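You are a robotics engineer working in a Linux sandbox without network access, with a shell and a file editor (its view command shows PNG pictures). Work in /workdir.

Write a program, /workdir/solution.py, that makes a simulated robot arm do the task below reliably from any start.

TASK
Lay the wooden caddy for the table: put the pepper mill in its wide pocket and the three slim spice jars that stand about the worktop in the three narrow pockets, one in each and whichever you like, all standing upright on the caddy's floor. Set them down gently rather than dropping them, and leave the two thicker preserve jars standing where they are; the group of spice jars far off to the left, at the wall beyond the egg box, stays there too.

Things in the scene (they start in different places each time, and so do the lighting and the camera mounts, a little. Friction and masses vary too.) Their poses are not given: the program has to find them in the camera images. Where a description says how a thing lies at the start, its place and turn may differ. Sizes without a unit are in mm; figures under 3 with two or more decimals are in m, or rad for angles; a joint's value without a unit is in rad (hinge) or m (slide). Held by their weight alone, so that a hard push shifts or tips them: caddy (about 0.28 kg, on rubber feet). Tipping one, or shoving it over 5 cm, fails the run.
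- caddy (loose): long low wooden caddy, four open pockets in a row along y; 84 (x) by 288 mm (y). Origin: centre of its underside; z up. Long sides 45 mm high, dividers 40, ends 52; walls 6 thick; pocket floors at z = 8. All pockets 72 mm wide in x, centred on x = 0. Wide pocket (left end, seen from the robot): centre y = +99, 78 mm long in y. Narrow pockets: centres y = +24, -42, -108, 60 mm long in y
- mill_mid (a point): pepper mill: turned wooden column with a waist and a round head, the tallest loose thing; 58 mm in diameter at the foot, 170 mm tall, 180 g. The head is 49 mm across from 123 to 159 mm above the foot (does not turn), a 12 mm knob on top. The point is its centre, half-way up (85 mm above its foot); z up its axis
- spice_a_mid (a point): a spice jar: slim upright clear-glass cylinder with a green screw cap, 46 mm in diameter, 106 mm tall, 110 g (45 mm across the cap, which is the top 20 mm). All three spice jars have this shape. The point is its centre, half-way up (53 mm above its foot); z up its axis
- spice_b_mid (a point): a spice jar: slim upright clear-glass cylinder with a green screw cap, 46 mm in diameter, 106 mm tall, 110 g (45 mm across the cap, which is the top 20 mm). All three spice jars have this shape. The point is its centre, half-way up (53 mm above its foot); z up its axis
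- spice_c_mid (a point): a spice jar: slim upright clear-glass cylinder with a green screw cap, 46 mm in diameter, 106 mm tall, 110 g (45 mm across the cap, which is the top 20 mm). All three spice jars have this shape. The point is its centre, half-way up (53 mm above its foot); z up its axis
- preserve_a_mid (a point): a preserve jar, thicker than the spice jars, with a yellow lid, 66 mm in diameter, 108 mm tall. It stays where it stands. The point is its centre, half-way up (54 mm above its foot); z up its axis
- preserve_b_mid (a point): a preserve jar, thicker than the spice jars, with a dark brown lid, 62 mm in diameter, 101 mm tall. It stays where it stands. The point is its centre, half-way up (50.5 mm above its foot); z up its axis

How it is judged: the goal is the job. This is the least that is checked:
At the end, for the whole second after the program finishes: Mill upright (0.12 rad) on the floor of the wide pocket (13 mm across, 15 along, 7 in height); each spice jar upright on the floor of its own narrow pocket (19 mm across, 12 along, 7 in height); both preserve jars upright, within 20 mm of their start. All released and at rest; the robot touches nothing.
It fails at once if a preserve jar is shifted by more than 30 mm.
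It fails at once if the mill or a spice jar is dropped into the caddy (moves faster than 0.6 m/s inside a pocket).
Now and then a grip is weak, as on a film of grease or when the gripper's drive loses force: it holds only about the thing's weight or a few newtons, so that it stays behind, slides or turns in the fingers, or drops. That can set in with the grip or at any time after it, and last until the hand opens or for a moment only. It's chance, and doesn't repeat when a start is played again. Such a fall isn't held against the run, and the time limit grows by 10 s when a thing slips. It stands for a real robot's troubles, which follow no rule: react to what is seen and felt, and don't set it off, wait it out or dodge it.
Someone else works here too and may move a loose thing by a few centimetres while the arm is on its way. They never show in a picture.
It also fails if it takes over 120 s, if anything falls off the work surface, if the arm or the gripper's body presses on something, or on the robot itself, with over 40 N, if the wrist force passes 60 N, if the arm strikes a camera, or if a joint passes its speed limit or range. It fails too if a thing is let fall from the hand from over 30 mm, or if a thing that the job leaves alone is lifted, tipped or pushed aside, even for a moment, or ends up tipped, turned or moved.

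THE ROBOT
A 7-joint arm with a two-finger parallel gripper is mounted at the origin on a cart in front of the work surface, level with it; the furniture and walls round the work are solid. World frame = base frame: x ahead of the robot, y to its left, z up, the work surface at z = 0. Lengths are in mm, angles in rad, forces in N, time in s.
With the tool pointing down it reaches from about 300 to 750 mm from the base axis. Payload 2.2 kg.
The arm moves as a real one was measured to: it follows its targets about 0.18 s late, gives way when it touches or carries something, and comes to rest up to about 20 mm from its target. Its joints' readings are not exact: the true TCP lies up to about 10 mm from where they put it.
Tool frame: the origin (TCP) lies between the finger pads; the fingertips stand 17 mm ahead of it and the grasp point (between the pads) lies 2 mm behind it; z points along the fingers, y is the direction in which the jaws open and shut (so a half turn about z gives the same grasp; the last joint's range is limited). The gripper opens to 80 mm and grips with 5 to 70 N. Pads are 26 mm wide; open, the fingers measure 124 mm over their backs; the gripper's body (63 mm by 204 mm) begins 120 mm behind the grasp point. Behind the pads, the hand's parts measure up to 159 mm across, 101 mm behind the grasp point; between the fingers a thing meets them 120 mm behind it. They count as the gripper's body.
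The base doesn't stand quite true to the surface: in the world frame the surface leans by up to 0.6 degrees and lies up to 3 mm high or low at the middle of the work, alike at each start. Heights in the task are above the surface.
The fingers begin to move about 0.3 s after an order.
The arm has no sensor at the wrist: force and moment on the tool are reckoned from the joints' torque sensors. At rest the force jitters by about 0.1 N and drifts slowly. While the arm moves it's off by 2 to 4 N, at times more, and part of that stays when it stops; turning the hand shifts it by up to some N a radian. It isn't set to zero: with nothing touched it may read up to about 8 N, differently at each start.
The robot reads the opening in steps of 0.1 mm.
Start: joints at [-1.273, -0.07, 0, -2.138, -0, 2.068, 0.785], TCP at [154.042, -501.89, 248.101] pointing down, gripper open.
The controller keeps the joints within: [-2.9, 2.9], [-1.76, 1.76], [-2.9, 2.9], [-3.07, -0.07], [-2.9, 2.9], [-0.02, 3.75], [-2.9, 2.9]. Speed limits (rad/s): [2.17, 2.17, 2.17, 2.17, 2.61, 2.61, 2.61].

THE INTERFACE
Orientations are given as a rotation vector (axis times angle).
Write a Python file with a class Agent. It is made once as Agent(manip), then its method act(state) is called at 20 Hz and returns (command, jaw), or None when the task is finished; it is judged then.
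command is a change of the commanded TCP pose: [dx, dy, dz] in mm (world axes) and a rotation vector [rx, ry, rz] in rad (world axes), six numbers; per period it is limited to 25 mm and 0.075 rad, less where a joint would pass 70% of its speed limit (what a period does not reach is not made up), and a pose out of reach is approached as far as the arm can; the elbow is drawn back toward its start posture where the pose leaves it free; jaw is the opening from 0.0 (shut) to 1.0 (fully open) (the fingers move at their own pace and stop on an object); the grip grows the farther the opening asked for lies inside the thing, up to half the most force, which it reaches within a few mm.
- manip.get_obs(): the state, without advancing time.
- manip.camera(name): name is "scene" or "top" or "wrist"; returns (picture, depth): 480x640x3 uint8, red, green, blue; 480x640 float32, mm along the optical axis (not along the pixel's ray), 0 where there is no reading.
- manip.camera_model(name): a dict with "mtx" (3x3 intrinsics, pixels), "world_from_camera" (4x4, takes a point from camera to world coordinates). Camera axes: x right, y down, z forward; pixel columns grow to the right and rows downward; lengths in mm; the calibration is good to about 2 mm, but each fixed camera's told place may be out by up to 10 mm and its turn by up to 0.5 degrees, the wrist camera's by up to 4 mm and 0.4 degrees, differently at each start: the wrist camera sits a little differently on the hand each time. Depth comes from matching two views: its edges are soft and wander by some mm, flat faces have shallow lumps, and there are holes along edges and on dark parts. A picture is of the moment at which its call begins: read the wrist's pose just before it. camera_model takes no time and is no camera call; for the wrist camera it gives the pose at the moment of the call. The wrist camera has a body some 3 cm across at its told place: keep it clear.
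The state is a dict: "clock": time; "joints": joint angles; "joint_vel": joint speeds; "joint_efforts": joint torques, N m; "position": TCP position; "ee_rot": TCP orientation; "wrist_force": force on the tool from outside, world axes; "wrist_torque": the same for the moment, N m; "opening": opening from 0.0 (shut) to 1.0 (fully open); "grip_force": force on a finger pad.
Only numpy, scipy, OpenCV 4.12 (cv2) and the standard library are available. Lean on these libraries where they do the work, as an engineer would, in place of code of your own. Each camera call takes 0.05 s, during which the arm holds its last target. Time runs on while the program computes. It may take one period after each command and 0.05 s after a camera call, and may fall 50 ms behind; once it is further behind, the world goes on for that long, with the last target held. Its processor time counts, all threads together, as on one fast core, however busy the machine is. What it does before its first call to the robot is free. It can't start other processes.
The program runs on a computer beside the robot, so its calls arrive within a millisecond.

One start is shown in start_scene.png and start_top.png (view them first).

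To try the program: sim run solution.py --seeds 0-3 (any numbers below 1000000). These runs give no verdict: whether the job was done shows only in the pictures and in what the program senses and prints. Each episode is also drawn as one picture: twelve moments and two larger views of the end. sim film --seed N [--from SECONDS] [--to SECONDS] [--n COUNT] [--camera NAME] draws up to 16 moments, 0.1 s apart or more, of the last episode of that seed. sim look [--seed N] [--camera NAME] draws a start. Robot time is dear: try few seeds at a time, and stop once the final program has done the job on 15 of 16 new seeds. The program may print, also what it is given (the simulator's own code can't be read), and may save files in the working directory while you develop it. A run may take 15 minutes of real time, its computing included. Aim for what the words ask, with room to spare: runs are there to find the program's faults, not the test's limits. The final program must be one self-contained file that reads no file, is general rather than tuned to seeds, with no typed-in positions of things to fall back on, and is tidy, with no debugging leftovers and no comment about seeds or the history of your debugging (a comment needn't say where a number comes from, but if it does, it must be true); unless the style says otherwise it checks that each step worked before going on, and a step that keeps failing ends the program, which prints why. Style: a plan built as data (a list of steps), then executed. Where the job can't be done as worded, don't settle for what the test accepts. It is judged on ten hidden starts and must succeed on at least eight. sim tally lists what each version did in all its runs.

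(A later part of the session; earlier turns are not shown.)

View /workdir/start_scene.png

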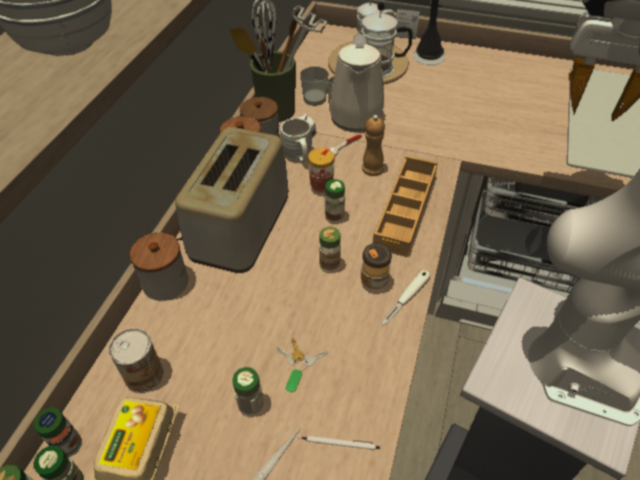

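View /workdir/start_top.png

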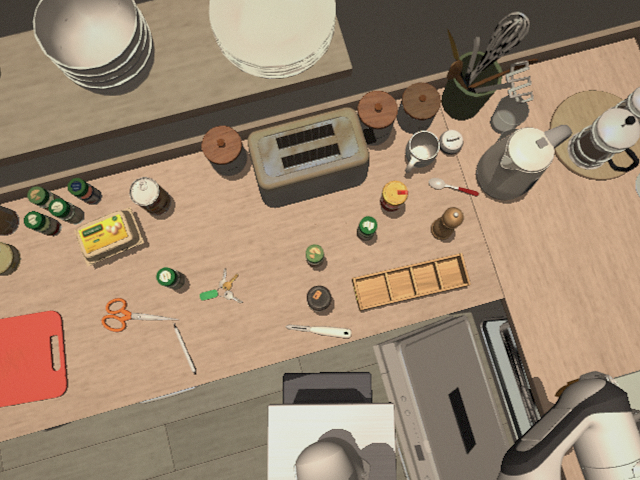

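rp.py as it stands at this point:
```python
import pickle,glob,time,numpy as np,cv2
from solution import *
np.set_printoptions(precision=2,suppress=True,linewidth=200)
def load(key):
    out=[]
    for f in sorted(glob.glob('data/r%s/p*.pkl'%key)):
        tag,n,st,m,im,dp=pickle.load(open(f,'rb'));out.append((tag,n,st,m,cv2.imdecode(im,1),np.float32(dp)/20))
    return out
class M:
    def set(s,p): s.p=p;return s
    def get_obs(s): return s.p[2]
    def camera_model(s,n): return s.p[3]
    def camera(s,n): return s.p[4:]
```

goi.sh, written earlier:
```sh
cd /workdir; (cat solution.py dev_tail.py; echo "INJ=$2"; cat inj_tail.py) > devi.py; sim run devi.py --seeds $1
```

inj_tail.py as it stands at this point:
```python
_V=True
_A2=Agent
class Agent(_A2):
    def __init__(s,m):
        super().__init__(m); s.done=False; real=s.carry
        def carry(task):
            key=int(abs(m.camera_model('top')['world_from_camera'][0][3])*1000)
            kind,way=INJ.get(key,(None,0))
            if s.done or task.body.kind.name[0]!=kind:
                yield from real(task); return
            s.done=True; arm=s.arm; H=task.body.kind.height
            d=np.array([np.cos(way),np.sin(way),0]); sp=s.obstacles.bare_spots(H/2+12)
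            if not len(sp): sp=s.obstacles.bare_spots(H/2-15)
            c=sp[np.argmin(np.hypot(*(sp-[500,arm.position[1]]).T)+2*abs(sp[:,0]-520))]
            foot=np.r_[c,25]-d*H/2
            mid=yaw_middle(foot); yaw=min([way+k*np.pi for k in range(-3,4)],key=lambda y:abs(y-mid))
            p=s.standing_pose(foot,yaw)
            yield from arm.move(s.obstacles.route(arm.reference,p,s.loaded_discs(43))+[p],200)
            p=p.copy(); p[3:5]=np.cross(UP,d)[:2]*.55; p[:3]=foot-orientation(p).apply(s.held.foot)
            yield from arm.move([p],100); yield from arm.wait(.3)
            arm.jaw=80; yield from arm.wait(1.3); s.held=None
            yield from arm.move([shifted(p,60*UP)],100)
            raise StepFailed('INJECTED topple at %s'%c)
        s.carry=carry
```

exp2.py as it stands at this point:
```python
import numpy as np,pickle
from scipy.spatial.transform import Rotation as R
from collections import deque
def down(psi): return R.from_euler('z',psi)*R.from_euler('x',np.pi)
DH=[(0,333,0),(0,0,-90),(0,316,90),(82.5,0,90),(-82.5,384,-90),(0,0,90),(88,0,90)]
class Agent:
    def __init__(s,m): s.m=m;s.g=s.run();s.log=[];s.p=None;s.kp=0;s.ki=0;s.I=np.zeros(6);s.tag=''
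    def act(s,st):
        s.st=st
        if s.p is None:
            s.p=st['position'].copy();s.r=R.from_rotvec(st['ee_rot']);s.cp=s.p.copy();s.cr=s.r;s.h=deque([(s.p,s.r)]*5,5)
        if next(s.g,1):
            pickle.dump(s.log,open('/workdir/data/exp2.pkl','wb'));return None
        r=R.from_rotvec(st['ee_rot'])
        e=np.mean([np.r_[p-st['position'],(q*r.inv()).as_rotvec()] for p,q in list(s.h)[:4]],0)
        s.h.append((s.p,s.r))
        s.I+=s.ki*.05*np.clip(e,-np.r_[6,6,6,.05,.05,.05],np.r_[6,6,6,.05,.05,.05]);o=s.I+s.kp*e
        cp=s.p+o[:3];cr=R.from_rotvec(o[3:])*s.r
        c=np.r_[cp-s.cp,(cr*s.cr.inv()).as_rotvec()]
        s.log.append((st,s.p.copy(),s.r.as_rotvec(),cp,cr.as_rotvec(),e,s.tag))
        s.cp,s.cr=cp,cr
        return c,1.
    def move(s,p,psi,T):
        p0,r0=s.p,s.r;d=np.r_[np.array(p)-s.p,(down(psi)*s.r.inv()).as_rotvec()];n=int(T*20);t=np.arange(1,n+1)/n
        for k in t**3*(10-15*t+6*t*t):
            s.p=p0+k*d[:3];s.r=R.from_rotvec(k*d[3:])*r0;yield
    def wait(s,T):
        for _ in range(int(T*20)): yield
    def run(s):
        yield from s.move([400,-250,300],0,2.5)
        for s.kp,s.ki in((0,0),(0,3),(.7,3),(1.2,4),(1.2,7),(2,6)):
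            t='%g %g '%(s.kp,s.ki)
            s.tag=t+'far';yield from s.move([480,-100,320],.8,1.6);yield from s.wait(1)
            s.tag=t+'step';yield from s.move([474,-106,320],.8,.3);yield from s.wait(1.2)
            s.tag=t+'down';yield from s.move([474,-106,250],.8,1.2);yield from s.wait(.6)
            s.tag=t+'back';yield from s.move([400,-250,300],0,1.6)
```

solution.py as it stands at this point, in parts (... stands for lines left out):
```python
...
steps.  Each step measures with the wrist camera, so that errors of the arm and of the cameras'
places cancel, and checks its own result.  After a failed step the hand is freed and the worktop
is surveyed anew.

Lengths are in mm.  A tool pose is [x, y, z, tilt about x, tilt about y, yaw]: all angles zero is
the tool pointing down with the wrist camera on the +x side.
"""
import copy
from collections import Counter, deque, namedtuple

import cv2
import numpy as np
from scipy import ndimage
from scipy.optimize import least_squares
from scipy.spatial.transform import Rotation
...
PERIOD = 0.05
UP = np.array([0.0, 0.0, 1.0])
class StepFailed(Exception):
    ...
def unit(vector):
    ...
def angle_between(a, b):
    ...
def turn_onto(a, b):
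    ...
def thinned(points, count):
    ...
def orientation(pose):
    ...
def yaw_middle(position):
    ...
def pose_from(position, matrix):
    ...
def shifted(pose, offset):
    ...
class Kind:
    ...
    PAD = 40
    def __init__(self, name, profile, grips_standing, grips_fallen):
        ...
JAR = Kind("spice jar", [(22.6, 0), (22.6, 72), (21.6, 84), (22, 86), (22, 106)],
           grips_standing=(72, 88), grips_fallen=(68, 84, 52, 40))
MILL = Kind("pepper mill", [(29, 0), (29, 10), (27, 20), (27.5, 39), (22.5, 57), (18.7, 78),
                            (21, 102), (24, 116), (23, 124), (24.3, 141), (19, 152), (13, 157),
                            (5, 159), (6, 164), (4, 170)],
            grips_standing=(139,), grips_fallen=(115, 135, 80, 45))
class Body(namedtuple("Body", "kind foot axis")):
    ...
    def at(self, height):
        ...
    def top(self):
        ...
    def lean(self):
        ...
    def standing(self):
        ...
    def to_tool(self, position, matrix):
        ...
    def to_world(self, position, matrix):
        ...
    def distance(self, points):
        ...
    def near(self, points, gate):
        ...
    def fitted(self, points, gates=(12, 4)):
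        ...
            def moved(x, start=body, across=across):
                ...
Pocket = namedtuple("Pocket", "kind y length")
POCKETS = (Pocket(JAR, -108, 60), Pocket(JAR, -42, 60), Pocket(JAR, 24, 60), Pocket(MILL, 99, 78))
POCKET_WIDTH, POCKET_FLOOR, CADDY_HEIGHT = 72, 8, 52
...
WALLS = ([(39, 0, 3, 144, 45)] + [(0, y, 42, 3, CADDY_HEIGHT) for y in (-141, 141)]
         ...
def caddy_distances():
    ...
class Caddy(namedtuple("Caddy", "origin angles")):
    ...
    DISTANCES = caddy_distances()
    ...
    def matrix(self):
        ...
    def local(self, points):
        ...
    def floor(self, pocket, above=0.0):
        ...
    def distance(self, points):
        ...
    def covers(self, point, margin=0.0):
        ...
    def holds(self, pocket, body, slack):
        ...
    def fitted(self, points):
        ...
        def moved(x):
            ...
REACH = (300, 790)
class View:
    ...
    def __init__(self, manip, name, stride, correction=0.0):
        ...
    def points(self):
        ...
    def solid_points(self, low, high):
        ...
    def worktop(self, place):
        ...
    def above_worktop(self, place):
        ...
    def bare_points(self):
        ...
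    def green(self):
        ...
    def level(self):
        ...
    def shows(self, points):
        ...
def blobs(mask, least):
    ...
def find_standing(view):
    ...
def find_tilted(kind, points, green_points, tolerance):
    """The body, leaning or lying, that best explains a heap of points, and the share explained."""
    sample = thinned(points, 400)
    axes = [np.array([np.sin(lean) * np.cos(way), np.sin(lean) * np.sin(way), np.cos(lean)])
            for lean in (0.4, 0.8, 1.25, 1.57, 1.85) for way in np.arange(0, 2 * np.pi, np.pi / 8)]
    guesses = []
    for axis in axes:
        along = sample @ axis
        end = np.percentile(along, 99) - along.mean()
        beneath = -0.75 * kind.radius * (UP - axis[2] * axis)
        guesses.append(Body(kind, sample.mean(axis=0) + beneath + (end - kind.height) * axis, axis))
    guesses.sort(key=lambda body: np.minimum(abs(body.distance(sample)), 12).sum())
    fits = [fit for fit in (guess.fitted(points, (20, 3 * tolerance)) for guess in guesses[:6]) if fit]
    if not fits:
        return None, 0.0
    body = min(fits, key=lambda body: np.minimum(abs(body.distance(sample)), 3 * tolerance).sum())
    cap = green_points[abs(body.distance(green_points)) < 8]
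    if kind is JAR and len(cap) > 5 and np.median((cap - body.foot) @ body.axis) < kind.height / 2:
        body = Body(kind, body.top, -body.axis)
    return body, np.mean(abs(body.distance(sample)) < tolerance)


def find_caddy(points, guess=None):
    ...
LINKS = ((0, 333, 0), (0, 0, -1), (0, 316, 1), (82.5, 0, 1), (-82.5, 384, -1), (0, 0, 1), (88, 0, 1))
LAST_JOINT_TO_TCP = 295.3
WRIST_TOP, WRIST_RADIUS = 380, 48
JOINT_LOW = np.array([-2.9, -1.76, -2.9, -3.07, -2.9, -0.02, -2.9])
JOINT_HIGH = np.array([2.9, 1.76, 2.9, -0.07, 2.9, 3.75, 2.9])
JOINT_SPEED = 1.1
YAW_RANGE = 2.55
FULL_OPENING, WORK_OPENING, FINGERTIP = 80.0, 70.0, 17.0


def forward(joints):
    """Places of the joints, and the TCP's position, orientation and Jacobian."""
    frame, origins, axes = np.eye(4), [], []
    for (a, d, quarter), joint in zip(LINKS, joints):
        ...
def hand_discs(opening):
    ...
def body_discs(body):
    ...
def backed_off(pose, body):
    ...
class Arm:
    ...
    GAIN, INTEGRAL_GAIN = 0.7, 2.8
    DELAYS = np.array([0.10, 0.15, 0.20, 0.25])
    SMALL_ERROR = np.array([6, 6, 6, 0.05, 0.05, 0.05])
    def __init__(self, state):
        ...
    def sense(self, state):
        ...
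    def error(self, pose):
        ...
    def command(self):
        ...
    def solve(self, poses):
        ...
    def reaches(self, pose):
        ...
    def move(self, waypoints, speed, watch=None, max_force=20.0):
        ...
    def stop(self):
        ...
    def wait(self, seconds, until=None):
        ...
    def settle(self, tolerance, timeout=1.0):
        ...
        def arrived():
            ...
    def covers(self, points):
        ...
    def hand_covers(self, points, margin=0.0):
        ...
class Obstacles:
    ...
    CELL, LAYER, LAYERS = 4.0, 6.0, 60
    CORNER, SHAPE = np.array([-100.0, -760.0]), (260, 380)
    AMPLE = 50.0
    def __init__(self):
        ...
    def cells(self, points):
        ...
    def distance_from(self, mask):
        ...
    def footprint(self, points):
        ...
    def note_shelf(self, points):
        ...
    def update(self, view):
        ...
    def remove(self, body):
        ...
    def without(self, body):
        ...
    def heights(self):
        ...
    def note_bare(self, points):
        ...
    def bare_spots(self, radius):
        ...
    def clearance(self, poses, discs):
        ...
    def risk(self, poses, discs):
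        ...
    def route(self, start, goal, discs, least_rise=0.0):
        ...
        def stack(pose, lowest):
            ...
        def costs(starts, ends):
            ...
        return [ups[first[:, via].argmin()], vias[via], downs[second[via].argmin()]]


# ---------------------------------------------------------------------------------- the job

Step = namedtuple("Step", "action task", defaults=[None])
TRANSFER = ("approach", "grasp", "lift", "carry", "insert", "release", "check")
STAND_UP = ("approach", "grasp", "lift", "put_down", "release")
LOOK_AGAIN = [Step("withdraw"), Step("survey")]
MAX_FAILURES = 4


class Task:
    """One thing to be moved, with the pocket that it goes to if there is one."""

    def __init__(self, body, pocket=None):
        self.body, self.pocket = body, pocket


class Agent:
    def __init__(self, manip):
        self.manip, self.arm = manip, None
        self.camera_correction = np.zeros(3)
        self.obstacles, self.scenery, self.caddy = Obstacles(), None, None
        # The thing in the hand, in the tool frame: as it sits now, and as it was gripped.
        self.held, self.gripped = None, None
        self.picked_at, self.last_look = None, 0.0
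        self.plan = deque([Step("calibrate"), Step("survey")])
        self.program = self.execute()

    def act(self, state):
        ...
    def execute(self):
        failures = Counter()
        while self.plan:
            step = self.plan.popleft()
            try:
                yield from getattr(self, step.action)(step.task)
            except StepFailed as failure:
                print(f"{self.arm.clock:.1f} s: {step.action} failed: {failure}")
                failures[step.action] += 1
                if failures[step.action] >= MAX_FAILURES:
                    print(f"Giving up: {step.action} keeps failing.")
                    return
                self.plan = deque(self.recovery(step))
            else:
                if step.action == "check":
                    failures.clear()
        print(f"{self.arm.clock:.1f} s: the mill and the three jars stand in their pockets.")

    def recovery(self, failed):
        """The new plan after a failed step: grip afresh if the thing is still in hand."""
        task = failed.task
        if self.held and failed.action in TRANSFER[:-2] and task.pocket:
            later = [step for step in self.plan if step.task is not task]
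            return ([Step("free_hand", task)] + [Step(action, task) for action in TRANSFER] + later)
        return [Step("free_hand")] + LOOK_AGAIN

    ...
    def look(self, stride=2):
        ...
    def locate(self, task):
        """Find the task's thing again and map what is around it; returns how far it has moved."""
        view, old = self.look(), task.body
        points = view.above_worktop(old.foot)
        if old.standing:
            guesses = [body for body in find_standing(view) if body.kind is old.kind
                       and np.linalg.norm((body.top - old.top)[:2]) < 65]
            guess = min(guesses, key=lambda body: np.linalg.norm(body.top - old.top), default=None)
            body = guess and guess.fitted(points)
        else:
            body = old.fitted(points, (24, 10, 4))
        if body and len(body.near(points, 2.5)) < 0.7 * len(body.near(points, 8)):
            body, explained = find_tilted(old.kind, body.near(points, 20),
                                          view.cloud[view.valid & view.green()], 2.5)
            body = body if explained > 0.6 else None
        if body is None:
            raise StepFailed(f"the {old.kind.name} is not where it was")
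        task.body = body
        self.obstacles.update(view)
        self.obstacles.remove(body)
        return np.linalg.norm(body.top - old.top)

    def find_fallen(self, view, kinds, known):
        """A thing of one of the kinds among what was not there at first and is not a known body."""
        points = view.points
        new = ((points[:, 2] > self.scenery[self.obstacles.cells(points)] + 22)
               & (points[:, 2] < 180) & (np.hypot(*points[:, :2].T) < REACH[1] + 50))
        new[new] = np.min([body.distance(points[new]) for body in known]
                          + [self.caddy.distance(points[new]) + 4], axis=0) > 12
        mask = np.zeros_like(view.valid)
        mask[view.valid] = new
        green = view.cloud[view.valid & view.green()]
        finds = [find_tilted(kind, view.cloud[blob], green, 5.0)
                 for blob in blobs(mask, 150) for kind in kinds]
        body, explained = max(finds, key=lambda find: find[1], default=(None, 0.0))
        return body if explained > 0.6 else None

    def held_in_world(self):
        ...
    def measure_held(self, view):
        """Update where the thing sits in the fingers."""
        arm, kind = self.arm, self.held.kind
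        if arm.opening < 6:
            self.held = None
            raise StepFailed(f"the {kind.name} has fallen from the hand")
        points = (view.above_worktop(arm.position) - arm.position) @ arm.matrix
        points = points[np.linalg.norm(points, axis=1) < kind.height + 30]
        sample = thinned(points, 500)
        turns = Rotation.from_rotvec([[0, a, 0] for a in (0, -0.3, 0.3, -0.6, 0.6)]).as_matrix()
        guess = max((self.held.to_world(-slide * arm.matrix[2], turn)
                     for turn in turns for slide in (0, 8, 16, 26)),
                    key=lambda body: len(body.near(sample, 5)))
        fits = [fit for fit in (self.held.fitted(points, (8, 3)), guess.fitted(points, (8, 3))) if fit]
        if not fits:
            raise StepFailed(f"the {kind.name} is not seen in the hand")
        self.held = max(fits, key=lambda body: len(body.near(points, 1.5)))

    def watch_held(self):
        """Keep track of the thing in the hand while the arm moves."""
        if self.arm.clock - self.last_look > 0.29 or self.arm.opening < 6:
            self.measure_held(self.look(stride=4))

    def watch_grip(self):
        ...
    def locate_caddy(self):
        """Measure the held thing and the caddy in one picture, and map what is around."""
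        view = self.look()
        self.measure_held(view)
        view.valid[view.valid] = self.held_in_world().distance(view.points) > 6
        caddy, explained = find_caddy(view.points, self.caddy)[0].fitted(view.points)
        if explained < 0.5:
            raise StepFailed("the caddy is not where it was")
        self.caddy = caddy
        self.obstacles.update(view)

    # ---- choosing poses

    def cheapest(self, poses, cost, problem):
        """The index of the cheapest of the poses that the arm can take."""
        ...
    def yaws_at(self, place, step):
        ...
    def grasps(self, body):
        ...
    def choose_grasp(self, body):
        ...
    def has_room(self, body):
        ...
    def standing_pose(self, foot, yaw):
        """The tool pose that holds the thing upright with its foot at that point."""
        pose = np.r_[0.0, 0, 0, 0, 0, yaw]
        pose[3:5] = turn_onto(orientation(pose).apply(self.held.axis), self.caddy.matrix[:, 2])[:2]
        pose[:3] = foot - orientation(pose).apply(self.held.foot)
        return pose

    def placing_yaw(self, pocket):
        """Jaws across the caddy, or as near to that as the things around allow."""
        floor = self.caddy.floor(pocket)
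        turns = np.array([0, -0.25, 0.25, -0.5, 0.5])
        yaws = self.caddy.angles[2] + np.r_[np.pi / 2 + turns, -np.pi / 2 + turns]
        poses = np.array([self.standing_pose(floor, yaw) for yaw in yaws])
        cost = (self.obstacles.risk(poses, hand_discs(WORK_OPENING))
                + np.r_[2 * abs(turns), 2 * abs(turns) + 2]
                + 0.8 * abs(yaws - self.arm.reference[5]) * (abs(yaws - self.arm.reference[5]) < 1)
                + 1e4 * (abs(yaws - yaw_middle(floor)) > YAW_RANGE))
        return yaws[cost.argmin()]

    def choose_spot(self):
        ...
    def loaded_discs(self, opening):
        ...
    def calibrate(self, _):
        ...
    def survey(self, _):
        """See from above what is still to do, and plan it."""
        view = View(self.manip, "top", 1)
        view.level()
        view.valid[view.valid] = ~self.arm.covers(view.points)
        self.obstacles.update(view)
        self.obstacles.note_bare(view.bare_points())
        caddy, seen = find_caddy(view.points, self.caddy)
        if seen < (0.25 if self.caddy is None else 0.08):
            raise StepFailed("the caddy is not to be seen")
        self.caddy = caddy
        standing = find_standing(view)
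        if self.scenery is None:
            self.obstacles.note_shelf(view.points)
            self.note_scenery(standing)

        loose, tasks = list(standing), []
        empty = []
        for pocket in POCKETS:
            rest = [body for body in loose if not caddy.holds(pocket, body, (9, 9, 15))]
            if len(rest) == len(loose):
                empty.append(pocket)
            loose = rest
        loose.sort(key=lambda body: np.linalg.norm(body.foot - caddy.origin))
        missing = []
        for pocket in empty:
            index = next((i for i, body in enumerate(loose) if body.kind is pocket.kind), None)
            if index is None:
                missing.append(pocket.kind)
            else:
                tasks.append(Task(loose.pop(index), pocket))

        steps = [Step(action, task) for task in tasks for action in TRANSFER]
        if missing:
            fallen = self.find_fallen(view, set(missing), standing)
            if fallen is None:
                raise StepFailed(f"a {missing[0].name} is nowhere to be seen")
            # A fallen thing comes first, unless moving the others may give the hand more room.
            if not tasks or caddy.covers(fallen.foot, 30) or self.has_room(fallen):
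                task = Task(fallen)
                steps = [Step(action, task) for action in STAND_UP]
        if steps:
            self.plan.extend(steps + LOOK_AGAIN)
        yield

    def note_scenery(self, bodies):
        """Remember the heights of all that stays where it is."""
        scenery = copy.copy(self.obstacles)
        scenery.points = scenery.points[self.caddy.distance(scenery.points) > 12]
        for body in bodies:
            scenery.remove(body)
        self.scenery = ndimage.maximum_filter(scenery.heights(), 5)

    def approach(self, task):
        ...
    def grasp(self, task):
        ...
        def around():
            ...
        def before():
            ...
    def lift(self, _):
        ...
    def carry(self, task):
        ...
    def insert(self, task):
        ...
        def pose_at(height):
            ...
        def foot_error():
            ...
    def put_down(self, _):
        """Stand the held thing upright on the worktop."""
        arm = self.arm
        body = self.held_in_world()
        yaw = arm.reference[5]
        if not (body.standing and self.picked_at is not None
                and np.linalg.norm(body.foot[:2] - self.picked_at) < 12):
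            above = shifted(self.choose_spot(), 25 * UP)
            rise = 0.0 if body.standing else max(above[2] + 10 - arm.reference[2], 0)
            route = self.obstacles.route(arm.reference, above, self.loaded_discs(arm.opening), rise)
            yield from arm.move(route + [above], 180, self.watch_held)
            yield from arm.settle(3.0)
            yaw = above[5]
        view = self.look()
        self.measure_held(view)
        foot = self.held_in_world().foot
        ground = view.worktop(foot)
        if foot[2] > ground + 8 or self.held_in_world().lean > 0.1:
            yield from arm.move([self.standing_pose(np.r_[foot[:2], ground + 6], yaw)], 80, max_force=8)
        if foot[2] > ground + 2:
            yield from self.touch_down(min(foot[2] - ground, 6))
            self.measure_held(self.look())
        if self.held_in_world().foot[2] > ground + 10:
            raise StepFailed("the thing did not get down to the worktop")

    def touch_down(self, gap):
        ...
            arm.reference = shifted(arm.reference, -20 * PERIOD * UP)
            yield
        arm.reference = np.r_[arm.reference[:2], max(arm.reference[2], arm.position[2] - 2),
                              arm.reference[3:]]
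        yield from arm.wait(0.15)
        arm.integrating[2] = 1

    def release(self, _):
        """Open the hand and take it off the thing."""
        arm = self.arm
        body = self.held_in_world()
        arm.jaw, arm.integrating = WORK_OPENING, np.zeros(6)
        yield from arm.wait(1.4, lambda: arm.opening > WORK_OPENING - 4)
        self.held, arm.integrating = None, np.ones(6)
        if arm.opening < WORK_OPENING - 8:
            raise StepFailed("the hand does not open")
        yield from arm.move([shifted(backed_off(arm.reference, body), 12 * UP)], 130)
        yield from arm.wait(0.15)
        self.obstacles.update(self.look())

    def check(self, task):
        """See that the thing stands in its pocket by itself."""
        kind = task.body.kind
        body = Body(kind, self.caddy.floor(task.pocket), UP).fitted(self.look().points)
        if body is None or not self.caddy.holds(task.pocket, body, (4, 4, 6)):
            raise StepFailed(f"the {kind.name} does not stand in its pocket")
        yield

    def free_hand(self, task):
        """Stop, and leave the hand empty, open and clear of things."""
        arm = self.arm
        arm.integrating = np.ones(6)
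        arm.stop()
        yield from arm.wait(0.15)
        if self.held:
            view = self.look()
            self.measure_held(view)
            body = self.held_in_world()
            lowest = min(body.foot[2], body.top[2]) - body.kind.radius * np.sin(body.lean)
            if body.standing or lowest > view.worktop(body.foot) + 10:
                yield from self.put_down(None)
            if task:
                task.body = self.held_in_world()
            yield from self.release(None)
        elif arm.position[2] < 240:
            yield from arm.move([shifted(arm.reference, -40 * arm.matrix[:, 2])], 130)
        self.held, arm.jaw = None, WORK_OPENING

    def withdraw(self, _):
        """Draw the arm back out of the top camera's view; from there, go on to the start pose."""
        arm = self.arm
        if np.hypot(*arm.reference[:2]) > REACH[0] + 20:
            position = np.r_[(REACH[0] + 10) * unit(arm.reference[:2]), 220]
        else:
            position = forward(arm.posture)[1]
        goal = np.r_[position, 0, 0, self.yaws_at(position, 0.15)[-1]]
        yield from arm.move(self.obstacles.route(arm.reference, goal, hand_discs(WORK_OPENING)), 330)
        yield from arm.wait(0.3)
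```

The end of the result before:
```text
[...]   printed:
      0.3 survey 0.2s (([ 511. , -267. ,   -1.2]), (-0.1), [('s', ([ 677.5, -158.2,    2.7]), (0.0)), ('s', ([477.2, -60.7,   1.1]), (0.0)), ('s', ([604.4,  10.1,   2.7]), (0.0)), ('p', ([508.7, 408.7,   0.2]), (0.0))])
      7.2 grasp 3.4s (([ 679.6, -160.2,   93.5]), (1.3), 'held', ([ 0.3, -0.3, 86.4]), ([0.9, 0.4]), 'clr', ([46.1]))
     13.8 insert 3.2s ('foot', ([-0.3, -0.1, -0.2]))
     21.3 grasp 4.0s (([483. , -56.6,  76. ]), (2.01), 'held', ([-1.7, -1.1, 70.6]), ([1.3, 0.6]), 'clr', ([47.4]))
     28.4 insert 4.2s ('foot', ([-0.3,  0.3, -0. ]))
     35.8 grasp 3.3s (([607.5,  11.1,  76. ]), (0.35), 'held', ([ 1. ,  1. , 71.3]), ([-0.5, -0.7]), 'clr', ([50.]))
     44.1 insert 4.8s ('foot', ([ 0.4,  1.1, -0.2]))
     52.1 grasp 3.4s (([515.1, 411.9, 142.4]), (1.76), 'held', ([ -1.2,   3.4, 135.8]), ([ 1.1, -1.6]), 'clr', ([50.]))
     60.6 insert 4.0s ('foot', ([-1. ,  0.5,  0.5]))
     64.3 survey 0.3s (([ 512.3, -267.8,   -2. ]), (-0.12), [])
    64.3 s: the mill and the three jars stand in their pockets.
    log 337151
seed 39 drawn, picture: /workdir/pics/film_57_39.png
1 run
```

```bash
cd /workdir; cat > t12.py <<'E'
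from rp import *
import sys
for key in (348931,324326,330872,319889,343510,320920,332349,337151):
  P=load(key);m=M();a=Agent(m);m.set(P[0]);a.arm=Arm(P[0][2]);list(a.calibrate(None))
  tops=[p for p in P if p[1]=='top'];v=View(m.set(tops[-1]),'top',1);v.level()
  m.set(tops[0]);list(a.survey(None));c0=find_caddy(v.points,a.caddy)[0];n=0
  for i,p in enumerate(P):
    if p[0]=='check':
        j=i-2
        # caddy from the last look in the pocket
        m.set(P[j]);w=a.look();c,ex=find_caddy(w.points,c0)[0].fitted(w.points)
        m.set(p);w=a.look();pk=POCKETS[n];n+=1
        b=Body(pk.kind,c.floor(pk),UP).fitted(w.points);b2=Body(pk.kind,c.floor(pk),c.matrix[:,2]).fitted(w.points[c.distance(w.points)>5])
        print(key,pk.y,'%.2f'%ex,c.local(b.foot)-[0,pk.y,8],'%.3f'%angle_between(b.axis,c.matrix[:,2]),c.local(b2.foot)-[0,pk.y,8],'%.3f'%angle_between(b2.axis,c.matrix[:,2]))
        if key==348931 and n==4: cv2.imwrite('pics/a.png',np.hstack([P[j][4],p[4],tops[-1][4]])[...,::-1])
E
python3 t12.py
```

View /workdir/pics/a.png

```text
348931 -108 0.93 [ 0.75 -4.74  0.4 ] 0.006 [ 0.75 -4.75  0.39] 0.006
348931 -42 0.94 [ 0.52 -4.39  0.32] 0.010 [ 0.53 -4.4   0.32] 0.010
348931 24 0.93 [ 1.72 -4.44  0.24] 0.011 [ 1.72 -4.44  0.24] 0.011
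348931 99 0.90 [14.83 -6.3   1.61] 0.128 [-0.72 -5.41  0.46] 0.027
324326 -108 0.96 [-2.02 -3.51  0.12] 0.019 [-2.02 -3.55  0.12] 0.019
324326 -42 0.96 [-1.93 -3.11 -0.01] 0.011 [-1.94 -3.14 -0.01] 0.010
324326 24 0.95 [ 0.55 -3.9   0.24] 0.011 [ 0.54 -3.91  0.24] 0.011
324326 99 0.87 [-1.97 -3.97  0.65] 0.025 [-1.98 -3.97  0.65] 0.025
330872 -108 0.95 [ 3.93 -4.85  0.36] 0.006 [ 3.79 -4.59  0.38] 0.007
330872 -42 0.96 [ 4.65 -4.65  0.29] 0.015 [ 4.67 -4.64  0.25] 0.013
330872 24 0.94 [ 3.7  -2.7   0.23] 0.004 [ 4.36 -2.77  0.24] 0.004
330872 99 0.86 [ 4.03 -3.23  0.86] 0.022 [ 4.17 -3.14  0.83] 0.021
319889 -108 0.93 [-0.77 -4.09  0.33] 0.011 [-0.76 -4.13  0.33] 0.011
319889 -42 0.91 [-0.89 -3.71  0.33] 0.014 [-0.89 -3.72  0.33] 0.014
319889 24 0.92 [-0.11 -3.68  0.16] 0.012 [-0.11 -3.7   0.16] 0.012
319889 99 0.84 [ 0.5  -6.03  0.7 ] 0.019 [ 0.51 -6.03  0.7 ] 0.019
343510 -108 0.92 [ 3.72 -4.2   0.45] 0.010 [ 3.74 -4.22  0.45] 0.010
343510 -42 0.97 [ 3.58 -4.58  0.24] 0.015 [ 3.55 -4.6   0.24] 0.016
343510 24 0.93 [ 5.4  -3.49  0.05] 0.003 [ 5.41 -3.49  0.05] 0.003
343510 99 0.88 [-10.84  -3.82   1.35] 0.120 [ 2.54 -2.63  0.35] 0.027
320920 -108 0.94 [ 0.68 -4.61  0.33] 0.014 [ 0.82 -4.51  0.33] 0.016
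320920 -42 0.96 [-0.45 -4.86  0.14] 0.008 [-0.44 -4.86  0.14] 0.007
320920 24 0.93 [ 0.67 -3.57  0.45] 0.014 [ 0.68 -3.57  0.45] 0.014
320920 99 0.87 [-1.8  -4.25  1.  ] 0.031 [ 0.5  -4.77  0.92] 0.022
332349 -108 0.94 [ 0.29 -4.18  0.06] 0.009 [ 0.24 -4.2   0.06] 0.010
332349 -42 0.94 [-0.03 -4.75  0.37] 0.012 [-0.18 -4.72  0.35] 0.006
332349 24 0.94 [ 1.57 -3.52  0.13] 0.015 [ 1.57 -3.54  0.13] 0.014
332349 99 0.84 [ 0.7  -3.64  0.41] 0.027 [ 0.75 -3.76  0.37] 0.027
337151 -108 0.97 [-1.33 -4.45  0.14] 0.019 [-1.31 -4.51  0.14] 0.019
337151 -42 0.96 [-0.75 -4.43  0.28] 0.012 [-0.31 -4.54  0.29] 0.008
337151 24 0.94 [-0.83 -4.65  0.24] 0.007 [-0.79 -4.65  0.24] 0.006
337151 99 0.86 [-1.46 -4.18  0.62] 0.017 [-1.46 -4.18  0.62] 0.017
```

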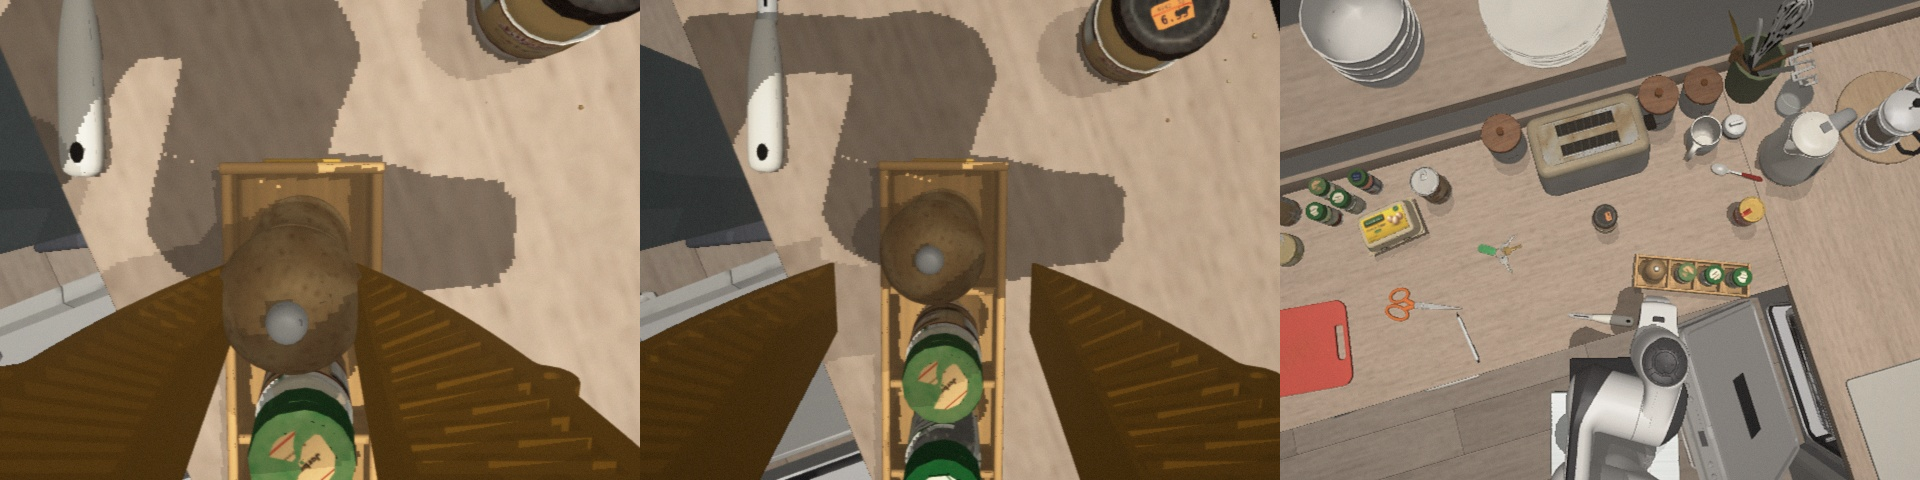

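```bash
cd /workdir; cat > t12.py <<'E'
from rp import *
import sys
for key in (348931,324326,330872,343510):
  P=load(key);m=M();a=Agent(m);m.set(P[0]);a.arm=Arm(P[0][2]);list(a.calibrate(None))
  tops=[p for p in P if p[1]=='top'];v=View(m.set(tops[-1]),'top',1);v.level()
  m.set(tops[0]);list(a.survey(None));c0=find_caddy(v.points,a.caddy)[0];n=0
  for i,p in enumerate(P):
    if p[0]=='check':
        pk=POCKETS[n];n+=1;o=''
        for q in (P[i-2],p):
            m.set(q);w=a.look();pts=w.points;c=find_caddy(pts,c0)[0].fitted(pts)[0]
            for _ in range(2):
                b=Body(pk.kind,c.floor(pk),c.matrix[:,2]).fitted(pts[c.distance(pts)>4])
                c,ex=c.fitted(pts[b.distance(pts)>6])
            o+=' | %.2f %s %s caddy %s'%(ex,c.local(b.foot)-[0,pk.y,8],(b.axis@c.matrix)[:2],c.floor(pk))
        print(key,pk.y,o)
E
python3 t12.py
```

```text
348931 -108  | 1.00 [ 1.01 -2.43  0.26] [-0.01  0.  ] caddy [ 432.63 -317.28   16.26] | 1.00 [ 1.18 -1.94  0.21] [ 0.   -0.01] caddy [ 431.91 -320.11   16.56]
348931 -42  | 0.99 [ 0.12 -1.76  0.23] [0. 0.] caddy [ 439.79 -251.28   15.45] | 0.98 [ 0.7  -1.21  0.18] [ 0.01 -0.01] caddy [ 439.38 -254.48   15.65]
348931 24  | 0.99 [ 1.2  -2.04  0.07] [-0.01  0.  ] caddy [ 447.54 -184.61   14.95] | 0.98 [ 1.48 -1.45  0.02] [ 0.   -0.01] caddy [ 447.56 -187.64   15.27]
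348931 99  | 0.98 [-0.93 -2.37  0.8 ] [0.01 0.01] caddy [ 454.97 -112.97   13.85] | 0.88 [-1.01 -2.6   0.65] [-0.01  0.02] caddy [ 455.11 -116.15   13.69]
324326 -108  | 1.00 [-2.06 -2.18  0.25] [ 0.   -0.01] caddy [ 547.26 -371.39   15.56] | 1.00 [-0.91 -1.48  0.23] [-0.02 -0.01] caddy [ 546.49 -373.67   15.58]
324326 -42  | 1.00 [-0.99 -1.25 -0.04] [-0. -0.] caddy [ 537.92 -304.83   14.9 ] | 0.97 [-0.5  -0.53  0.04] [-0.01 -0.01] caddy [ 537.   -307.73   14.94]
324326 24  | 1.00 [ 1.37 -1.71  0.36] [-0.01 -0.  ] caddy [ 528.06 -239.01   14.2 ] | 0.98 [ 1.61 -1.35  0.25] [-0.   -0.01] caddy [ 527.46 -241.79   14.28]
324326 99  | 1.00 [-0.79 -1.04  0.8 ] [ 0. -0.] caddy [ 516.59 -166.52   13.54] | 0.97 [-0.57 -1.15  0.73] [ 0.02 -0.01] caddy [ 515.78 -169.76   13.56]
330872 -108  | 1.00 [ 2.23 -1.62  0.26] [-0. -0.] caddy [531.03 150.24  13.56] | 1.00 [ 2.06 -1.86  0.31] [ 0.01 -0.01] caddy [532.27 147.24  13.48]
330872 -42  | 1.00 [ 2.71 -1.74  0.42] [-0.  0.] caddy [544.02 215.48  13.39] | 0.98 [ 2.64 -2.3   0.23] [-0.01 -0.  ] caddy [545.63 212.76  13.49]
330872 24  | 0.97 [ 1.89 -0.72  0.5 ] [-0.  0.] caddy [556.87 280.38  13.31] | 0.96 [ 2.27 -1.13  0.37] [0. 0.] caddy [558.63 278.26  13.23]
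330872 99  | 0.99 [ 2.33 -1.27  1.13] [-0.  0.] caddy [573.45 352.27  13.24] | 0.98 [ 2.29 -1.07  1.12] [ 0.01 -0.02] caddy [574.9  349.87  13.17]
343510 -108  | 1.00 [ 1.62 -2.   -0.1 ] [-0. -0.] caddy [459.35  77.12  14.96] | 1.00 [ 1.97 -1.41  0.03] [ 0.   -0.01] caddy [460.98  74.23  15.46]
343510 -42  | 0.99 [ 2.4  -2.16  0.12] [-0.    0.01] caddy [463.43 143.08  14.6 ] | 0.97 [ 1.85 -2.26 -0.03] [ 0.02 -0.01] caddy [464.97 140.68  15.  ]
343510 24  | 1.00 [ 2.25 -1.07 -0.33] [-0. -0.] caddy [466.86 210.63  14.51] | 0.97 [ 3.28 -1.31 -0.31] [ 0. -0.] caddy [468.97 208.29  14.92]
343510 99  | 0.99 [ 1.29 -1.51  0.35] [-0.    0.01] caddy [472.69 284.65  14.64] | 0.95 [ 0.19 -0.56  0.16] [0.02 0.02] caddy [474.92 282.14  14.95]
```

```bash
cd /workdir; python3 - <<'E'
s=open('solution.py').read()
def rep(a,b):
    global s
    assert s.count(a)==1,(s.count(a),a)
    s=s.replace(a,b)
def between(a,b,new):
    global s
    i=s.index(a);j=s.index(b,i) if b else len(s)
    s=s[:i]+new+s[j:]
rep('''        self.caddy = caddy
        self.obstacles.update(view)

''','''        self.obstacles.update(view)
        # Errors in the joints' readings tilt the picture, but not the arm's motion.
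        self.up, foot = caddy.matrix[:, 2], self.held_in_world().foot
        level = Rotation.from_rotvec(turn_onto(self.up, UP))
        self.caddy = Caddy(foot + level.apply(caddy.origin - foot), caddy.angles * UP)

''')
rep("apply(self.held.axis), self.caddy.matrix[:, 2])[:2]","apply(self.held.axis), self.up)[:2]")
rep('''        self.camera_correction = np.zeros(3)
''','''        self.camera_correction = np.zeros(3)
        self.up = UP  # The vertical as the wrist camera sees it.
''')
rep('''STAND_UP = ("approach", "grasp", "lift", "put_down", "release")''','''STAND_UP = ("approach", "grasp", "lift", "put_down", "release", "check")''')
between('    def check(self, task):','    def free_hand','''    def check(self, task):
        """See that the thing stands by itself, in its pocket if it has one."""
        points, name = self.look().points, task.body.kind.name
        body = task.body.fitted(points[self.caddy.distance(points) > 7])
        if body is None or not body.standing:
            raise StepFailed(f"the {name} does not stand where it was put")
        if task.pocket:
            caddy = self.caddy.fitted(points[body.distance(points) > 6])[0]
            if not caddy.holds(task.pocket, body, (4, 4, 5)):
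                raise StepFailed(f"the {name} does not stand in its pocket")
        yield

''')
between('    def free_hand','    def withdraw','''    def free_hand(self, task):
        """Stop, and leave the hand empty, open and clear of things."""
        arm = self.arm
        arm.integrating = np.ones(6)
        arm.stop()
        yield from arm.wait(0.15)
        if self.held:
            yield from arm.wait(0.7, lambda: arm.grip > 2 or arm.opening < EMPTY_OPENING)
            view = self.look()
            self.measure_held(view)
            body = self.held_in_world()
            lowest = min(body.foot[2], body.top[2]) - body.kind.radius * np.sin(body.lean)
            if body.standing or lowest > view.worktop(body.foot) + 10:
                yield from self.put_down(task)
            yield from self.release(task)
        elif arm.position[2] < 200:
            yield from arm.move([shifted(arm.reference, -40 * arm.matrix[:, 2])], 130)
        arm.jaw = WORK_OPENING

''')
rep('''    def release(self, _):''','''    def release(self, task):''')
rep('''        body = self.held_in_world()
        arm.jaw, arm.integrating = WORK''','''        body = self.held_in_world()
        if task:
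            task.body = body
        arm.jaw, arm.integrating = WORK''')
rep("FULL_OPENING, WORK_OPENING, FINGERTIP = 80.0, 70.0, 17.0","FULL_OPENING, WORK_OPENING, EMPTY_OPENING = 80.0, 70.0, 6.0\nFINGERTIP = 17.0")
rep('''        if arm.opening < 6:
''','''        if arm.opening < EMPTY_OPENING:
''')
rep("or self.arm.opening < 6:","or self.arm.opening < EMPTY_OPENING:")
rep('''        if not fits:
            raise StepFailed(f"the {kind.name} is not seen in the hand")
        self.held = max(fits, key=lambda body: len(body.near(points, 1.5)))
''','''        if not fits and arm.grip < 2:
            self.held = None
            raise StepFailed(f"the {kind.name} is neither seen nor felt in the hand")
        self.held = max(fits, key=lambda body: len(body.near(points, 1.5)), default=self.held)
''')
rep('''                    print(f"Giving up: {step.action} keeps failing.")
''','''                    print(f"Giving up: {step.action} keeps failing.")
                    with contextlib.suppress(StepFailed):
                        yield from self.free_hand(None)
''')
rep("import copy\n","import contextlib\nimport copy\n")
rep('''                if step.action == "check":''','''                if step.action == "check" and step.task.pocket:''')
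rep('''        if self.held and failed.action in TRANSFER[:-2] and task.pocket:
            later = [step for step in self.plan if step.task is not task]
            return ([Step("free_hand", task)] + [Step(action, task) for action in TRANSFER] + later)
''','''        if self.held and failed.action in TRANSFER and task.pocket:
            later = [step for step in self.plan if step.task is not task]
            return [Step("free_hand", task)] + steps_for(task, TRANSFER) + later
''')
rep('''class Agent:''','''def steps_for(task, actions):
    return [Step(action, task) for action in actions]


def assign_pockets(caddy, bodies):
    """A task for each empty pocket that there is a standing thing for, nearest things first."""
    loose, empty, tasks = [body for body in bodies if body.standing], [], []
    for pocket in POCKETS:
        rest = [body for body in loose if not caddy.holds(pocket, body, (9, 9, 15))]
        if len(rest) == len(loose):
            empty.append(pocket)
        loose = rest
    loose.sort(key=lambda body: np.linalg.norm(body.foot - caddy.origin))
    for pocket in empty:
        index = next((i for i, body in enumerate(loose) if body.kind is pocket.kind), None)
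        if index is not None:
            tasks.append(Task(loose.pop(index), pocket))
    return tasks, len(empty)


class Agent:''')
between("        standing = find_standing(view)\n","    def note_scenery",'''        bodies = find_standing(view)
        if self.scenery is None:
            self.obstacles.note_shelf(view.points)
            self.note_scenery(bodies)
        missing = Counter(p.kind for p in POCKETS) - Counter(body.kind for body in bodies)
        if missing:
            bodies.append(self.find_missing(view, list(missing), bodies))
        tasks, empty_pockets = assign_pockets(caddy, bodies)
        steps = [step for task in tasks for step in steps_for(task, TRANSFER)]
        for fallen in (body for body in bodies if not body.standing):
            # A fallen thing comes first, unless moving the others may give the hand more room.
            if not tasks or caddy.covers(fallen.foot, 30) or self.has_room(fallen):
                steps = steps_for(Task(fallen), STAND_UP)
        if empty_pockets:
            if not steps:
                raise StepFailed("nothing is to be seen for an empty pocket")
            self.plan.extend(steps + LOOK_AGAIN)
        yield

''')
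rep("def find_fallen(","def find_missing(")
rep('''        return body if explained > 0.6 else None

    def held_in''','''        if explained < 0.6:
            raise StepFailed(f"a {kinds[0].name} is nowhere to be seen")
        return body

    def held_in''')
rep('''                + np.r_[2 * abs(turns), 2 * abs(turns) + 2]
                + 0.8 * abs(yaws - self.arm.reference[5]) * (abs(yaws - self.arm.reference[5]) < 1)
''','''                + np.r_[2 * abs(turns), 2 * abs(turns) + 2] + 0.5 * abs(yaws - self.arm.reference[5])
''')
open('solution.py','w').write(s)
s=open('inj_tail.py').read()
rep("            s.done=True; arm=s.arm;","""            if isinstance(way,str):
                s.n=getattr(s,'n',0)+1
                if kind=='s' and s.n<2:
                    yield from real(task); return
                s.done=True; s.t0=s.arm.clock+float(way); yield from real(task); return
            s.done=True; arm=s.arm;""")
s+='''    def act(s,st):
        r=super().act(st)
        if r is not None and 0<st['clock']-getattr(s,'t0',1e9)<0.17:
            print('INJECTED drop',st['clock'],st['position']); return r[0],0.7
        return r
'''
open('inj_tail.py','w').write(s)
E
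rm -rf data/r*; bash goi.sh 20-23 "{355482:('s','1.0'),347880:('p','0.9'),348700:('p',2.4),331664:('s',-1.9)}" | grep -v -E ' (lift|check|release|withdraw|approach) [0-9]'
```

```text
seed 20: ran (34.18 s, 1.57 s of it while the program computed)
  peaks (forces smoothed over 0.04 s; joint_speed as a share of its limit): {'wrist_N': 3.33, 'joint_speed': 0.69}; upsets: ['caddy was moved 26 mm at 1.3 s']
  printed:
      0.1 calibrate 0.1s [-1.3 -0.1 -0. ]
      0.4 survey 0.3s (([ 436. , -330. ,   -1.5]), (0.0), [('s', ([ 652.3, -125.6,    1.7]), (0.0)), ('s', ([470.6, -33.9,   2.4]), (0.0)), ('s', ([491.9, 330. ,  -0.7]), (0.0)), ('p', ([ 593.6, -370.3,   -1.5]), (0.0))])
      6.5 grasp 3.5s (([ 662.1, -123.9,   78.7]), (0.45), 'held', ([ 1.2,  0.4, 69. ]), ([ 0.2, -0.3]), 'clr', ([39.9]))
     10.1 carry 2.9s (([ 436.1, -439.5,  142.6]), (1.57))
     14.0 insert 3.9s ('foot', ([-0.1, -0.3, -0.2]))
     21.9 grasp 4.1s (([481. , -25.5,  77.4]), (0.88), 'held', ([ 1.6,  0.6, 70.6]), ([ 0.8, -0.7]), 'clr', ([50.]))
    INJECTED drop 23.6667 [ 456.5 -149.2  170.4]
    INJECTED drop 23.7167 [ 453.1 -158.7  172.7]
    INJECTED drop 23.7667 [ 450.4 -166.7  173.8]
    24.0 s: carry failed: the grip on the spice jar has gone weak
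    24.7 s: free_hand failed: the spice jar has fallen from the hand
     25.4 free_hand 0.8s 
    26.7 s: survey failed: a spice jar is nowhere to be seen
     27.0 free_hand 0.3s 
    28.9 s: survey failed: a spice jar is nowhere to be seen
     29.2 free_hand 0.3s 
    30.7 s: survey failed: a spice jar is nowhere to be seen
     31.0 free_hand 0.3s 
    32.5 s: survey failed: a spice jar is nowhere to be seen
    Giving up: survey keeps failing.
     32.8 free_hand 0.3s 
    log 355482
seed 21: ran (73.83 s, 2.38 s of it while the program computed)
  peaks (forces smoothed over 0.04 s; joint_speed as a share of its limit): {'wrist_N': 5.25, 'joint_speed': 0.63}
  printed:
      0.1 calibrate 0.1s [-2.3  0.1 -0. ]
      0.4 survey 0.3s (([478. , 312. ,  -1.4]), (-0.21), [('s', ([451.5,  -8.1,   4.1]), (0.0)), ('s', ([ 665.3, -259.6,    2.6]), (0.0)), ('s', ([ 591.6, -293.4,    2.9]), (0.0)), ('p', ([551.3,  68.3,   0. ]), (0.0))])
      6.0 grasp 3.1s (([449.5, -16.4,  76.7]), (-0.28), 'held', ([ 0.4,  0.6, 70.2]), ([-1.4, -0.5]), 'clr', ([42.4]))
      9.5 carry 2.8s (([455.4, 207.7, 143.8]), (1.61))
     12.5 insert 3.0s ('foot', ([0.8, 0.6, 0. ]))
     20.9 grasp 4.0s (([ 664.5, -270.8,   78.9]), (0.54), 'held', ([-1. ,  0.9, 71. ]), ([ 0.6, -0.7]), 'clr', ([49.]))
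     25.7 carry 4.1s (([467. , 259.3, 210.6]), (1.42))
     29.3 insert 3.6s ('foot', ([ 1.3,  0.4, -0.3]))
     37.3 grasp 3.5s (([ 588.6, -309.1,   79.2]), (1.68), 'held', ([ 0.3,  1. , 69.2]), ([ 1. , -0.8]), 'clr', ([50.]))
    37.4 s: lift failed: the grip on the spice jar has gone weak
     37.6 put_down 0.1s 
     39.3 free_hand 2.0s 
     43.1 grasp 3.0s (([ 588.4, -308.8,   79.4]), (1.68), 'held', ([ 0.7,  1.6, 70.9]), ([ 1.1, -1. ]), 'clr', ([50.]))
     47.8 carry 3.9s (([478.7, 322.5, 210.4]), (1.67))
     53.0 insert 5.1s ('foot', ([0.1, 0.8, 0.1]))
     60.4 grasp 3.9s (([549.9,  61.6, 143.9]), (1.41), 'held', ([ -7.3,   2.5, 136.8]), ([ 2.7, -1. ]), 'clr', ([50.]))
    INJECTED drop 62.1167 [533.7 138.7 264.7]
    INJECTED drop 62.1667 [532.  144.6 270.5]
    62.5 s: carry failed: the grip on the pepper mill has gone weak
    63.1 s: free_hand failed: the pepper mill has fallen from the hand
     63.2 free_hand 0.2s 
     65.1 survey 0.3s (([477.7, 309.5,  -1.5]), (-0.16), [('p', ([683.7, 226.3,  26.2]), (1.6))])
    65.1 s: approach failed: the hand cannot get round the pepper mill
     65.3 free_hand 0.2s 
     68.3 survey 0.3s (([477.7, 309.5,  -1.9]), (-0.21), [('p', ([684.3, 223.6,  28.3]), (1.6))])
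    68.3 s: approach failed: the hand cannot get round the pepper mill
     68.5 free_hand 0.1s 
     70.2 survey 0.3s (([477.7, 309.5,  -1.7]), (-0.21), [('p', ([684.3, 225.4,  27.5]), (1.6))])
    70.2 s: approach failed: the hand cannot get round the pepper mill
     70.4 free_hand 0.2s 
     72.2 survey 0.3s (([477.7, 309.5,  -1.7]), (-0.16), [('p', ([771.2, 353. ,  17.4]), (1.5))])
    72.2 s: approach failed: the hand cannot get round the pepper mill
    Giving up: approach keeps failing.
     72.3 free_hand 0.1s 
    log 347880
seed 22: ran (98.97 s, 2.62 s of it while the program computed)
  peaks (forces smoothed over 0.04 s; joint_speed as a share of its limit): {'wrist_N': 5.24, 'joint_speed': 0.66}
  printed:
      0.1 calibrate 0.1s [ 0.2 -0.4 -0. ]
      0.3 survey 0.2s (([ 436. , -258. ,   -1.2]), (0.05), [('s', ([ 621.5, -288.8,    2.7]), (0.0)), ('s', ([ 617. , -125.7,   -0.1]), (0.0)), ('s', ([573.1,  58.9,   1.5]), (0.0)), ('p', ([429.1, -42. ,   2. ]), (0.0))])
      7.2 grasp 3.9s (([ 631. , -291.1,   77.1]), (0.95), 'held', ([ 0.7, -0. , 70.2]), ([0.5, 0. ]), 'clr', ([50.]))
     10.4 carry 2.4s (([ 441.9, -367.1,  143.9]), (1.62))
     13.4 insert 3.0s ('foot', ([-0.2, -0.1,  0. ]))
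     21.4 grasp 4.4s (([ 631. , -125.5,   75.5]), (1.19), 'held', ([ 1.1,  0.6, 71.2]), ([ 0.4, -0.7]), 'clr', ([33.8]))
     24.4 carry 2.3s (([ 447.5, -302.6,  232.1]), (1.66))
     28.6 insert 4.2s ('foot', ([ 0.1, -0.4, -0.3]))
     37.1 grasp 4.0s (([586.4,  59.5,  74.5]), (0.43), 'held', ([ 1. ,  1.4, 70.4]), ([-0.7, -1.1]), 'clr', ([45.5]))
     40.3 carry 2.4s (([ 443.3, -235.1,  210.7]), (1.42))
     44.4 insert 4.0s ('foot', ([ 0.6,  0. , -0.1]))
     51.1 grasp 3.4s (([438. , -47.5, 142. ]), (1.66), 'held', ([  2.3,   1.3, 136.8]), ([-0. , -0.7]), 'clr', ([50.]))
    58.3 s: carry failed: INJECTED topple at [606. 250.]
     58.5 free_hand 0.2s 
     60.7 survey 0.4s (([ 439.2, -257. ,   -2.8]), (0.04), [('p', ([619.6, 200. ,  26.7]), (1.6))])
     69.8 grasp 5.3s (([584.1, 245.1,  35.6]), (-0.65), 'held', ([33.9, -0.1, 27.1]), ([-50.5,   0.4]), 'clr', ([38.]))
     76.3 put_down 5.8s 
     80.7 survey 0.3s (([ 436.2, -257. ,   -3. ]), (0.1), [('p', ([391.8, 243.6,  -0.7]), (0.0))])
     85.3 grasp 3.5s (([400.9, 251.3, 140.8]), (-1.21), 'held', ([ -2.1,  -2.7, 137.2]), ([0. , 1.2]), 'clr', ([50.]))
     90.3 carry 4.3s (([ 426.2, -153.1,  289.1]), (1.67))
     94.0 insert 3.6s ('foot', ([ 0.5, -0.1,  0.4]))
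     97.4 survey 0.4s (([ 438.5, -258.4,   -2.7]), (0.09), [])
    97.4 s: the mill and the three jars stand in their pockets.
    log 348700
seed 23: ran (99.73 s, 2.88 s of it while the program computed)
  peaks (forces smoothed over 0.04 s; joint_speed as a share of its limit): {'wrist_N': 4.31, 'joint_speed': 0.64}; upsets: ['caddy was moved 27 mm at 2.8 s']
  printed:
      0.1 calibrate 0.1s [-0.2 -0.2 -0. ]
      0.4 survey 0.3s (([547. , 225. ,  -1.4]), (-0.16), [('s', ([595.2,   2.5,   1.8]), (0.0)), ('s', ([443.5,  -8.7,   1.6]), (0.0)), ('s', ([ 631. , -155. ,   -0.7]), (0.0)), ('p', ([ 601. , -339.9,   -0. ]), (0.0))])
      6.6 grasp 3.4s (([601.4,   6.4,  95.4]), (0.04), 'held', ([-1.8,  1.4, 85.9]), ([ 0.3, -0.7]), 'clr', ([50.]))
    13.8 s: carry failed: INJECTED topple at [414. 138.]
     14.4 free_hand 0.7s 
     16.1 survey 0.4s (([568. , 240. ,   0.7]), (-0.16), [('s', ([423.8, 175. ,  15.5]), (1.5))])
     21.0 grasp 3.9s (([410.1, 119.8,  35.9]), (1.25), 'held', ([65.7,  0.1, 25.4]), ([-54.4,   0.1]), 'clr', ([36.9]))
     27.3 put_down 5.6s 
     32.1 survey 0.3s (([568. , 240. ,   1.1]), (-0.16), [('s', ([456.9, 223.9,  -1.6]), (0.0)), ('s', ([447. ,  -7. ,   0.3]), (0.0)), ('s', ([ 634.3, -154. ,    1.1]), (0.0)), ('p', ([ 598. , -337.9,   -1.8]), (0.0))])
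     36.9 grasp 3.5s (([467.8, 231.5,  78.2]), (2.89), 'held', ([-0.6, -0.8, 69.9]), ([1.6, 0.6]), 'clr', ([41.2]))
    37.0 s: lift failed: the grip on the spice jar has gone weak
     37.2 put_down 0.1s 
     38.9 free_hand 2.0s 
     42.8 grasp 3.0s (([465.4, 231.3,  78.2]), (2.89), 'held', ([ 0.4, -0.5, 71. ]), ([1.5, 0.5]), 'clr', ([46.8]))
     45.6 carry 2.1s (([551.8, 131.1, 167.1]), (1.91))
     49.1 insert 3.5s ('foot', ([ 0.6, -0. ,  0.1]))
     56.1 grasp 3.8s (([456.5,  -6.3,  78.8]), (1.92), 'held', ([ 1. ,  1.1, 70.6]), ([ 1.2, -0.7]), 'clr', ([50.]))
     59.0 carry 2.2s (([565.3, 204.5, 232.4]), (1.67))
     62.9 insert 3.8s ('foot', ([ 1. , -0.3, -0.1]))
     70.4 grasp 3.5s (([ 639.2, -156. ,   80.3]), (0.7), 'held', ([ 1.1,  1.6, 69.4]), ([ 0.6, -1.1]), 'clr', ([19.4]))
     74.7 carry 3.6s (([575.3, 270.8, 231.4]), (1.42))
     78.3 insert 3.6s ('foot', ([ 1.3,  0.3, -0. ]))
     86.7 grasp 3.8s (([ 606.6, -345.4,  149.1]), (1.77), 'held', ([ -6.4,   0.6, 135.7]), ([ 3.4, -0.2]), 'clr', ([50.]))
     91.9 carry 4.5s (([586.7, 346.3, 277.7]), (1.42))
     95.7 insert 3.7s ('foot', ([-0.4, -1. ,  0.5]))
    97.6 s: withdraw failed: there is no free way for the hand
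     97.7 free_hand 0.2s 
    97.7 s: withdraw failed: there is no free way for the hand
     97.9 free_hand 0.1s 
    97.9 s: withdraw failed: there is no free way for the hand
     98.0 free_hand 0.2s 
    98.0 s: withdraw failed: there is no free way for the hand
    Giving up: withdraw keeps failing.
     98.2 free_hand 0.2s 
    log 331664
seed 20 drawn, picture: /workdir/pics/film_61_20.png
seed 21 drawn, picture: /workdir/pics/film_61_21.png
seed 22 drawn, picture: /workdir/pics/film_61_22.png
seed 23 drawn, picture: /workdir/pics/film_61_23.png
4 run
```

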